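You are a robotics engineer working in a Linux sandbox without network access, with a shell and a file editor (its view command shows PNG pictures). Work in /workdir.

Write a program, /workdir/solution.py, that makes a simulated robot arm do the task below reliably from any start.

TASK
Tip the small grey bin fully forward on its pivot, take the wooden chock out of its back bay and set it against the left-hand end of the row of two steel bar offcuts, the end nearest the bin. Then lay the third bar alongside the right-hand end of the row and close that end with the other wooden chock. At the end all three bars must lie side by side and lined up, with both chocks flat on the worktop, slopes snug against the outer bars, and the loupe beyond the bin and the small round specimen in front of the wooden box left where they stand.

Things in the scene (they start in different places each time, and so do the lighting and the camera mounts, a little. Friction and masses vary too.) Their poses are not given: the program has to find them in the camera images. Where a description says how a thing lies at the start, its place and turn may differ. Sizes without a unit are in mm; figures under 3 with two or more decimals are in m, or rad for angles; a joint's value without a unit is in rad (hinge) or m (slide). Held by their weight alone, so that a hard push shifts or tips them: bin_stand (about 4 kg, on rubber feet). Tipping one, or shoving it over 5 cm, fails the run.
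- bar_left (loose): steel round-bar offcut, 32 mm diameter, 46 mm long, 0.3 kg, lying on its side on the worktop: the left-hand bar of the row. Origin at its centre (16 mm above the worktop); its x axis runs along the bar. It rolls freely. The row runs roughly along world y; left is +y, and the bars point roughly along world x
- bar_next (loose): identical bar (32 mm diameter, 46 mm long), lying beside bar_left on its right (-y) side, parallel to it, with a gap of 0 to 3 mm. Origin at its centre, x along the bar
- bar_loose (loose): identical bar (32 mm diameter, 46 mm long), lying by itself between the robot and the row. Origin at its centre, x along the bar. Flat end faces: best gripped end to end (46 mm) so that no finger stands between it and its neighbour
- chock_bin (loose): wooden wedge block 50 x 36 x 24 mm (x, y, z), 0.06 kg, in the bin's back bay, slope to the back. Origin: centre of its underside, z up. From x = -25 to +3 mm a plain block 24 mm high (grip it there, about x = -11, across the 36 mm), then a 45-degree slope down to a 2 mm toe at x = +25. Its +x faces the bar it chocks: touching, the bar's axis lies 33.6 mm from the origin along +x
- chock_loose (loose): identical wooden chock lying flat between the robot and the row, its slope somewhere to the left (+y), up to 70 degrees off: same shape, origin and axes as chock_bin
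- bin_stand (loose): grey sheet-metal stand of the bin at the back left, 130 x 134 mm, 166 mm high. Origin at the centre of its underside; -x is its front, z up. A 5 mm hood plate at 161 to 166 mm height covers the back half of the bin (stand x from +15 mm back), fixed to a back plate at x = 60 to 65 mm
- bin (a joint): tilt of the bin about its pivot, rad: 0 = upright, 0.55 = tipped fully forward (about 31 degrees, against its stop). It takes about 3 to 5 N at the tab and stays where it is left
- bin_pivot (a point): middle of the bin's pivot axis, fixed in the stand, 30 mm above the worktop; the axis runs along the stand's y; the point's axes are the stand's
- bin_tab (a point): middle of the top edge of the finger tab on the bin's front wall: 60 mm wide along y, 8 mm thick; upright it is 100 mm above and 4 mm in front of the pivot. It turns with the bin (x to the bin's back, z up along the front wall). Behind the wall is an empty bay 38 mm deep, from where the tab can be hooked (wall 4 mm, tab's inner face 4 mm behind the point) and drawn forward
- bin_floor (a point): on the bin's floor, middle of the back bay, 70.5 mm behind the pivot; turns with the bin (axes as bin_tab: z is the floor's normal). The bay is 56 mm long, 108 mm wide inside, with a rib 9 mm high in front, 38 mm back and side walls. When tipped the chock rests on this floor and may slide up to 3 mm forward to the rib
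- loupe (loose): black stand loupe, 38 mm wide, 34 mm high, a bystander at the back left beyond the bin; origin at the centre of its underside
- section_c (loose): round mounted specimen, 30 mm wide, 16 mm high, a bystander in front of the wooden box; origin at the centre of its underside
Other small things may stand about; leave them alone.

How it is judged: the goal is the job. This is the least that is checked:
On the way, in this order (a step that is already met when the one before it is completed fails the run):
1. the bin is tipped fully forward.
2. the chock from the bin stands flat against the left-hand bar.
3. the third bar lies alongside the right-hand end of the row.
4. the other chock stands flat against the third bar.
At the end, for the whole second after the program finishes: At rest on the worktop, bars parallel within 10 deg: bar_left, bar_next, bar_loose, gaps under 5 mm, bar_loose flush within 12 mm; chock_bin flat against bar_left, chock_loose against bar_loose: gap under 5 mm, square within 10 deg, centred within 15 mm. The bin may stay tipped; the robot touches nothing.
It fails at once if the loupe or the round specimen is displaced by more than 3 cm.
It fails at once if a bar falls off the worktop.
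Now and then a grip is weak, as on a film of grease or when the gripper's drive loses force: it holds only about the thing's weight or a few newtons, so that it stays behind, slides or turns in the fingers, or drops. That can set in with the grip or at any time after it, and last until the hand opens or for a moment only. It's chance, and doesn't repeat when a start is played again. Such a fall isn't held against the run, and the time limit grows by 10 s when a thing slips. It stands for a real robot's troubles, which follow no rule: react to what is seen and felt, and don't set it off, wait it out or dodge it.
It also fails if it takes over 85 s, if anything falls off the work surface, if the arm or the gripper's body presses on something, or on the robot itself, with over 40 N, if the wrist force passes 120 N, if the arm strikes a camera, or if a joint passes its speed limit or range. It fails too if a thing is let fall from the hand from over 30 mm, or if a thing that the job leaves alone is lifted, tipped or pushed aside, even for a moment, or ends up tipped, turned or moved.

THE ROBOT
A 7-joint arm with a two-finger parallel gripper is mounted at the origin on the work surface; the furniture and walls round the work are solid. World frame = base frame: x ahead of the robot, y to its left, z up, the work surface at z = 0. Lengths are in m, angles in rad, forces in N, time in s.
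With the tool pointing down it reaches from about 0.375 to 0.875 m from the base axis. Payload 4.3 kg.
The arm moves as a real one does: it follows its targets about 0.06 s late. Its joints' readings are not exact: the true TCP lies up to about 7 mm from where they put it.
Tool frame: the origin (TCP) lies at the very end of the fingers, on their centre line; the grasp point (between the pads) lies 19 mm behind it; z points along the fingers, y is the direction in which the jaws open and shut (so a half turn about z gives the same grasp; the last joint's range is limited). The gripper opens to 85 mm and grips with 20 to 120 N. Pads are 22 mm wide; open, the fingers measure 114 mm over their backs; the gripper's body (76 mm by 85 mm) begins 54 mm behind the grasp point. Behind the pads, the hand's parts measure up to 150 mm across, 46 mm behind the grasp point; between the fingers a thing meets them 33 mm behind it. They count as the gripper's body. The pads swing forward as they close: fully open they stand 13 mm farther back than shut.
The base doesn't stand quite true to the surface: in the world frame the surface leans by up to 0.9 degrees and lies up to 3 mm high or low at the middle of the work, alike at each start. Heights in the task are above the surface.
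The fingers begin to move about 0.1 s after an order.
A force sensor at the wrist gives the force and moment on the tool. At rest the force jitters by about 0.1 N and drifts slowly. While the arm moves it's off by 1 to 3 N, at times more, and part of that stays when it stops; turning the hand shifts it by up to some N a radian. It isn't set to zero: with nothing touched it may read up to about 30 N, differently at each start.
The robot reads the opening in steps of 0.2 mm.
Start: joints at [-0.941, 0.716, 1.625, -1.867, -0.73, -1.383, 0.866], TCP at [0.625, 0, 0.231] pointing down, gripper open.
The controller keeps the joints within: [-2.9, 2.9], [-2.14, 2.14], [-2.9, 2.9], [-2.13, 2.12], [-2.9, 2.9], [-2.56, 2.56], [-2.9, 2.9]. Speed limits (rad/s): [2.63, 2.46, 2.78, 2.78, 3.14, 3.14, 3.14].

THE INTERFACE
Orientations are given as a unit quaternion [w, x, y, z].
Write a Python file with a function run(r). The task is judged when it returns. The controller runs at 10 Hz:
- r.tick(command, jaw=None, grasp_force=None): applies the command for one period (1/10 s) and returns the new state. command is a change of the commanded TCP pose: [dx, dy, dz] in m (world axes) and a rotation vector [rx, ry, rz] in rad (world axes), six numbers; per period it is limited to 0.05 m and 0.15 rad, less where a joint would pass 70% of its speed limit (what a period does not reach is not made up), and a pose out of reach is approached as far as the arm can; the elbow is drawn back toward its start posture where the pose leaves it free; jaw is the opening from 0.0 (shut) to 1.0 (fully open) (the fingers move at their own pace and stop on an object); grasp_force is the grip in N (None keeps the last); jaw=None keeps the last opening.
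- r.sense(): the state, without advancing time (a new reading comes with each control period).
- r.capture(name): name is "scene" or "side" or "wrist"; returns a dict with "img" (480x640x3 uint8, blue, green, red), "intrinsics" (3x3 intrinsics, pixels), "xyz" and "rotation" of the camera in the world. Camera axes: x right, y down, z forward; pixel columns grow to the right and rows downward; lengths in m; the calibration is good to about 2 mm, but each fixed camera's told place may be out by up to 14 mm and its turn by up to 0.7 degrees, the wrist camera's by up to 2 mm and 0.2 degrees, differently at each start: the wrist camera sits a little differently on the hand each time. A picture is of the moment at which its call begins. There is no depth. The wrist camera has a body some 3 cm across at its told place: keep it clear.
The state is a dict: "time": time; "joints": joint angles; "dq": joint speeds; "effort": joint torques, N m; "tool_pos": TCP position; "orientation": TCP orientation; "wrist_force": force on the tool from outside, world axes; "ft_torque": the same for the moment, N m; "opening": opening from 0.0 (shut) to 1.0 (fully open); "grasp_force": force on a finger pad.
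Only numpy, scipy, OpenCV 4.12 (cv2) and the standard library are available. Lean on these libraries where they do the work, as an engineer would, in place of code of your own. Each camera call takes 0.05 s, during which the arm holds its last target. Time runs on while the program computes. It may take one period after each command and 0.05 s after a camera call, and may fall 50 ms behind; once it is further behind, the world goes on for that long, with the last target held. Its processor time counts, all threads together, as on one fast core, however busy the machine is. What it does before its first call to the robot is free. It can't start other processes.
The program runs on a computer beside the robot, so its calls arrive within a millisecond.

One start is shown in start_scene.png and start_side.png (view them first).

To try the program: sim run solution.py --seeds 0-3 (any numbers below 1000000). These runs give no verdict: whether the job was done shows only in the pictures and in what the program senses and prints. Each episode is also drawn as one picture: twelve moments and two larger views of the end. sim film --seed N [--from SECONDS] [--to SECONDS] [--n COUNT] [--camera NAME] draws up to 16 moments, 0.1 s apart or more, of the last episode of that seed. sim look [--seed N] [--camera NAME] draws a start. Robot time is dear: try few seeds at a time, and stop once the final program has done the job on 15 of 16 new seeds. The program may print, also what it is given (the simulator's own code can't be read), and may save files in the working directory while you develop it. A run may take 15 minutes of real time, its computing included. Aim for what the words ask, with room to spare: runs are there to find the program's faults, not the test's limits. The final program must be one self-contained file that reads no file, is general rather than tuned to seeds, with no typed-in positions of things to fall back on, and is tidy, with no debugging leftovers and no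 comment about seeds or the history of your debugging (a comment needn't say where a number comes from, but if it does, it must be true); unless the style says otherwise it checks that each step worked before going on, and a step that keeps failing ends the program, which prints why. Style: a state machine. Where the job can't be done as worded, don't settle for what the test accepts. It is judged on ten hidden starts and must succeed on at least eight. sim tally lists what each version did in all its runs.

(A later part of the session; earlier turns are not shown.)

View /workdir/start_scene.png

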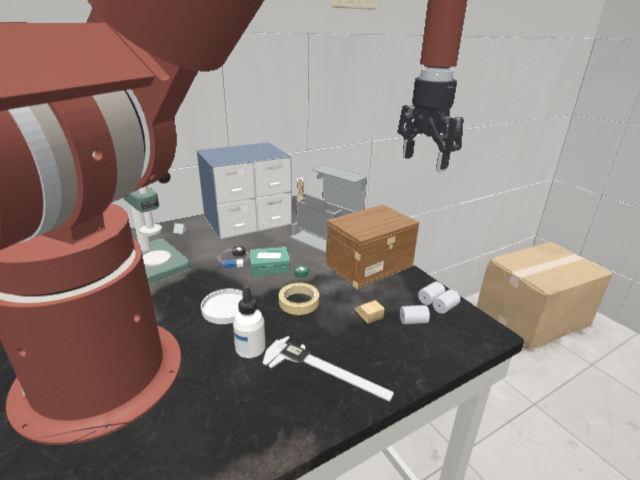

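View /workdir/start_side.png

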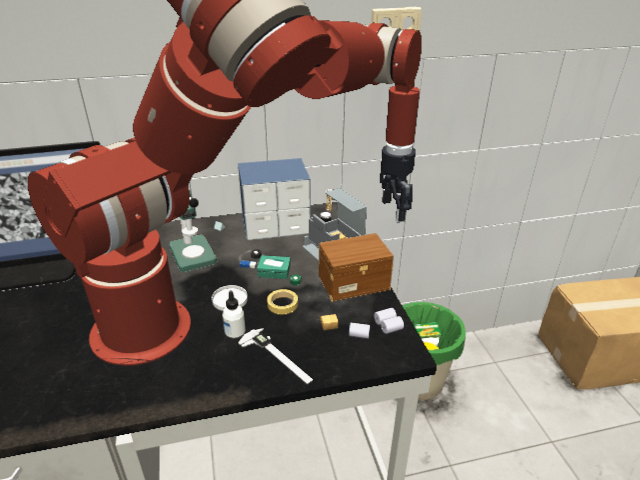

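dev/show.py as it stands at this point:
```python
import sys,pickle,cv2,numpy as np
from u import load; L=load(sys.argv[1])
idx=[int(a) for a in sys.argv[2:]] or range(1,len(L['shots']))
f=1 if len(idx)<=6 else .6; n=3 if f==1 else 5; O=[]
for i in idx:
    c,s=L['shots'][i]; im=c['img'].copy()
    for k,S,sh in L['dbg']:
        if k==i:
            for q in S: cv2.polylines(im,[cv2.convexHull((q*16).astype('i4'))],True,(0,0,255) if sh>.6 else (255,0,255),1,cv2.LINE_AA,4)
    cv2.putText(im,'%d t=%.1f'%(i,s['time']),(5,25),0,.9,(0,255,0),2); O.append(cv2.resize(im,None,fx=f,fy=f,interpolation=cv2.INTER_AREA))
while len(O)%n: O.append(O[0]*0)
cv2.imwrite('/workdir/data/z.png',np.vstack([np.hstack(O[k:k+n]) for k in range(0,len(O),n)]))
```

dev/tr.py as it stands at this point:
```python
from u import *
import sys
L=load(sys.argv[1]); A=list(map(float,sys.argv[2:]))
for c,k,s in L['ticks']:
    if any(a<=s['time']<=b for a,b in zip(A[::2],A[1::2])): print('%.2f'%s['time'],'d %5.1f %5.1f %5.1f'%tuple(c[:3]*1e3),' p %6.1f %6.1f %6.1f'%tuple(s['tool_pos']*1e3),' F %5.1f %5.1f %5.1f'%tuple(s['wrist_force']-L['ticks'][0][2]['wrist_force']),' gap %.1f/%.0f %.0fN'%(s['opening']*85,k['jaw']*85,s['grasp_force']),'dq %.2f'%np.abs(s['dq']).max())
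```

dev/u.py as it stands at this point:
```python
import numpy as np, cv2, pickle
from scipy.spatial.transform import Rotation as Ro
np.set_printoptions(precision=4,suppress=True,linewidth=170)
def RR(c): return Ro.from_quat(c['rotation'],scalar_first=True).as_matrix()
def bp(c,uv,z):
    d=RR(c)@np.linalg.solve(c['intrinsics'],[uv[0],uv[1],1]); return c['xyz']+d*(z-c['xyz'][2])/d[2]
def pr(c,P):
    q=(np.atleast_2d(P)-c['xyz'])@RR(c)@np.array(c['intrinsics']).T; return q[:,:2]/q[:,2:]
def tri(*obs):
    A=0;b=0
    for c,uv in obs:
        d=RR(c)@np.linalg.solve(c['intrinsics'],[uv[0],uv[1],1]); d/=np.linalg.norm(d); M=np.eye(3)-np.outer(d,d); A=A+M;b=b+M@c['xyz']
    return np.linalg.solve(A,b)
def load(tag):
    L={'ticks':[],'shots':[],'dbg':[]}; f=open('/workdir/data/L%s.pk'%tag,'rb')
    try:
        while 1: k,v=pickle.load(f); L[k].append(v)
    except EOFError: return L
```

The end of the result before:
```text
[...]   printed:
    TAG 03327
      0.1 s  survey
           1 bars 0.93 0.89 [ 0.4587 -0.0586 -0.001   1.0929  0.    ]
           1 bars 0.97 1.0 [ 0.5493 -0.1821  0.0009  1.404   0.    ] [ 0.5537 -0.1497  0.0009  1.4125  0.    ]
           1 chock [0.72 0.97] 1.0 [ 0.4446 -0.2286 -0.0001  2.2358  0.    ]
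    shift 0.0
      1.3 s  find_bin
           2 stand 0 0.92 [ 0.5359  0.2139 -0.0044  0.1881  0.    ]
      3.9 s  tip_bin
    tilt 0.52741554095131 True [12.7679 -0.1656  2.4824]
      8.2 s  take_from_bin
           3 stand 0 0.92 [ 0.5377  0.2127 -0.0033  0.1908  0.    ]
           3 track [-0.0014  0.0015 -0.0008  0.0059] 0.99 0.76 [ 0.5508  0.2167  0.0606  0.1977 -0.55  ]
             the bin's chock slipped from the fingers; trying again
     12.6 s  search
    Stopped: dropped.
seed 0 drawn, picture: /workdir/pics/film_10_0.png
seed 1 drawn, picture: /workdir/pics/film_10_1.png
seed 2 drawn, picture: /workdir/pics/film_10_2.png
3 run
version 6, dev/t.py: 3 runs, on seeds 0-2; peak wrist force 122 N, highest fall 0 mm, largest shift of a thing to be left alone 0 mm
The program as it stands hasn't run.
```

```bash
cd /workdir/dev; python3 show.py 06011 9 10 11 12 13; cp ../data/z.png ../data/z2.png; python3 show.py 03327 3 4 5; python3 tr.py 03327 10.8 13; echo; python3 tr.py 06011 41 44; python3 - <<'E'
from u import *
for t in ('04050','06011'):
    last=-9
    for c,k,s in load(t)['ticks']:
        if abs(s['grasp_force']-last)>6: print('%.1f: %.0fN %.1f |'%(s['time'],s['grasp_force'],s['opening']*85),end=' '); last=s['grasp_force']
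    print()
E
```

View /workdir/data/z2.png

View /workdir/data/z.png

View /workdir/pics/film_10_0.png

```text
10.87 d   2.1   0.4  -3.4  p  525.6  211.2   78.7  F  -0.5  -1.2   0.6  gap 51.0/51 0N dq 0.13
10.97 d   2.1   0.4  -3.4  p  528.8  212.2   74.2  F  -0.4  -0.4   0.5  gap 51.0/51 0N dq 0.11
11.07 d   2.1   0.4  -3.4  p  531.3  212.5   70.5  F  -0.8  -1.0   1.0  gap 51.0/51 0N dq 0.09
11.17 d   1.8   0.4  -3.0  p  533.3  212.7   67.6  F  -0.6  -0.6   0.6  gap 51.0/51 0N dq 0.07
11.27 d   1.3   0.3  -2.2  p  535.0  213.1   65.1  F  -0.3  -0.8   0.4  gap 51.0/51 0N dq 0.06
11.37 d   0.8   0.2  -1.3  p  536.2  213.6   63.5  F  -0.3  -1.3   0.4  gap 51.0/51 0N dq 0.03
11.47 d   0.2   0.0  -0.3  p  536.8  213.8   62.7  F  -0.3  -0.9   0.3  gap 51.0/51 0N dq 0.01
11.57 d   0.0  -0.0  -0.0  p  536.9  213.9   62.7  F  -0.5  -1.1   0.5  gap 51.0/51 0N dq 0.00
11.67 d   0.0   0.0   0.0  p  536.9  213.9   62.7  F  -0.5  -1.0   0.6  gap 51.0/0 0N dq 0.00
11.77 d   0.0   0.0   0.0  p  536.9  213.9   62.7  F  -0.4  -1.5   1.2  gap 37.8/0 1N dq 0.01
11.87 d   0.0   0.0   0.0  p  536.9  213.9   62.7  F   0.5  -0.8   3.3  gap 34.9/0 40N dq 0.00
11.97 d   0.0   0.0   0.0  p  537.0  213.9   62.7  F   0.3  -0.9   3.3  gap 34.9/0 40N dq 0.00
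12.07 d   0.0   0.0   0.0  p  536.9  213.9   62.7  F   0.3  -1.0   3.2  gap 34.9/0 40N dq 0.00
12.17 d  -1.5  -0.3   2.6  p  537.0  214.0   63.0  F  -0.2  -0.4  -0.9  gap 35.5/0 15N dq 0.05
12.27 d  -3.1  -0.6   5.1  p  537.9  215.1   66.3  F   0.6  -1.6  -0.2  gap 35.7/0 6N dq 0.12
12.37 d  -3.6  -0.7   6.0  p  535.0  215.7   72.7  F  -0.2  -0.1  -0.3  gap 35.7/0 5N dq 0.19
12.47 d  -3.6  -0.7   6.0  p  529.9  214.5   80.3  F  -0.4  -2.3   0.6  gap 34.3/0 0N dq 0.20
12.57 d  -3.6  -0.7   6.0  p  524.9  212.6   87.3  F   0.1  -0.9   0.0  gap 18.4/0 0N dq 0.18
12.72 d   0.0  -0.0   7.0  p  521.2  211.6   93.2  F   0.3  -0.5   0.8  gap 0.0/0 0N dq 0.14
12.82 d   0.0   0.0   7.0  p  517.8  209.0   95.9  F  -0.4  -0.3   0.3  gap 0.0/0 0N dq 0.21
12.92 d   0.0   0.0   7.0  p  517.1  208.4  102.5  F  -1.4  -0.6   0.0  gap 0.0/0 0N dq 0.17

41.05 d   0.0   0.0  -1.7  p  566.4  -67.3   25.7  F  -1.0  -0.1   0.4  gap 43.9/44 0N dq 0.03
41.15 d   0.0   0.0  -1.3  p  566.3  -67.3   24.1  F  -1.0  -0.5   0.5  gap 43.9/44 0N dq 0.03
41.25 d   0.0   0.0  -1.0  p  566.3  -67.3   22.9  F  -1.0  -0.4   0.4  gap 43.9/44 0N dq 0.02
41.35 d   0.0   0.0  -0.7  p  566.4  -67.3   22.2  F  -1.0  -0.3   0.8  gap 43.9/44 0N dq 0.01
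41.45 d   0.0   0.0  -0.3  p  566.4  -67.3   21.8  F  -1.3  -0.7   0.7  gap 43.9/44 0N dq 0.01
41.55 d  -0.0   0.0   0.0  p  566.4  -67.3   21.6  F  -1.3  -0.5   0.7  gap 43.9/44 0N dq 0.00
41.65 d   0.0   0.0   0.0  p  566.4  -67.3   21.6  F  -1.4  -0.5   0.4  gap 43.9/0 0N dq 0.00
41.75 d   0.0   0.0   0.0  p  566.5  -67.3   21.7  F  -4.6  -0.1  26.0  gap 34.5/0 33N dq 0.01
41.85 d   0.0   0.0   0.0  p  566.5  -67.3   21.7  F  -4.4   0.7  24.7  gap 34.3/0 33N dq 0.00
41.95 d   0.0   0.0   0.0  p  566.5  -67.3   21.7  F  -4.4   0.5  24.7  gap 34.3/0 33N dq 0.00
42.05 d  -0.1   0.6   0.1  p  566.5  -67.3   21.7  F  -4.1  -1.2  24.6  gap 34.3/0 33N dq 0.00
42.15 d  -0.2   1.1   0.1  p  566.6  -67.0   21.7  F  -4.0  -6.5  22.5  gap 34.3/0 33N dq 0.01
42.25 d  -0.3   1.7   0.2  p  566.5  -66.1   21.6  F   1.0  -9.3  29.5  gap 34.3/0 33N dq 0.02
42.35 d  -0.4   2.8  -0.7  p  566.3  -64.6   21.5  F  -0.2 -14.2  45.6  gap 34.3/0 35N dq 0.04
42.45 d  -0.5   3.4  -2.3  p  566.4  -62.6   21.2  F  -4.0 -22.6  76.8  gap 34.3/0 38N dq 0.07
42.55 d  -0.4   2.8  -2.2  p  566.7  -60.3   20.4  F  -3.6 -25.2  86.5  gap 34.3/0 43N dq 0.07
42.65 d  -0.3   1.8  -1.4  p  566.6  -57.5   18.8  F  -2.9 -27.0  88.3  gap 34.5/0 48N dq 0.05
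42.75 d  -0.1   0.8  -0.6  p  566.4  -55.5   17.5  F  -1.8 -21.5  69.0  gap 34.5/0 50N dq 0.03
42.85 d   0.0   0.0   0.0  p  566.4  -55.5   17.3  F  -8.9 -15.5  97.3  gap 34.5/0 54N dq 0.00
42.95 d   0.0  -0.0  -0.9  p  566.5  -55.5   17.3  F  -8.9 -15.2  97.3  gap 34.5/0 54N dq 0.01
43.05 d   0.0   0.0  -0.9  p  566.6  -55.1   16.7  F  -8.5 -15.6  69.5  gap 34.5/0 52N dq 0.03
43.15 d   0.0   0.0  -0.9  p  566.9  -54.5   15.5  F  -9.2 -10.8  83.5  gap 34.5/0 57N dq 0.02
43.25 d   0.0   0.0  -0.9  p  566.7  -54.2   14.4  F  -6.2  -9.6 109.1  gap 34.5/0 62N dq 0.01
0.2: 0N 85.1 | 5.7: 34N 45.3 | 7.7: 41N 45.1 | 7.9: 0N 53.9 | 12.2: 34N 45.3 | 14.1: 41N 45.1 | 15.4: 0N 53.9 | 23.6: 7N -0.0 | 23.6: 0N -0.0 | 27.3: 40N 34.9 | 35.5: 0N 43.9 | 42.0: 34N 45.3 | 47.6: 0N 53.9 | 54.0: 33N 35.3 | 60.6: 0N 43.9 | 
0.2: 0N 85.1 | 5.6: 34N 45.3 | 7.7: 43N 45.1 | 8.0: 0N 53.9 | 12.8: 35N 45.3 | 16.4: 0N 53.9 | 24.1: 6N -0.0 | 24.4: 0N 0.0 | 27.9: 39N 34.9 | 36.0: 0N 43.9 | 41.8: 33N 34.5 | 42.5: 43N 34.3 | 42.8: 50N 34.5 | 43.1: 57N 34.5 |
```

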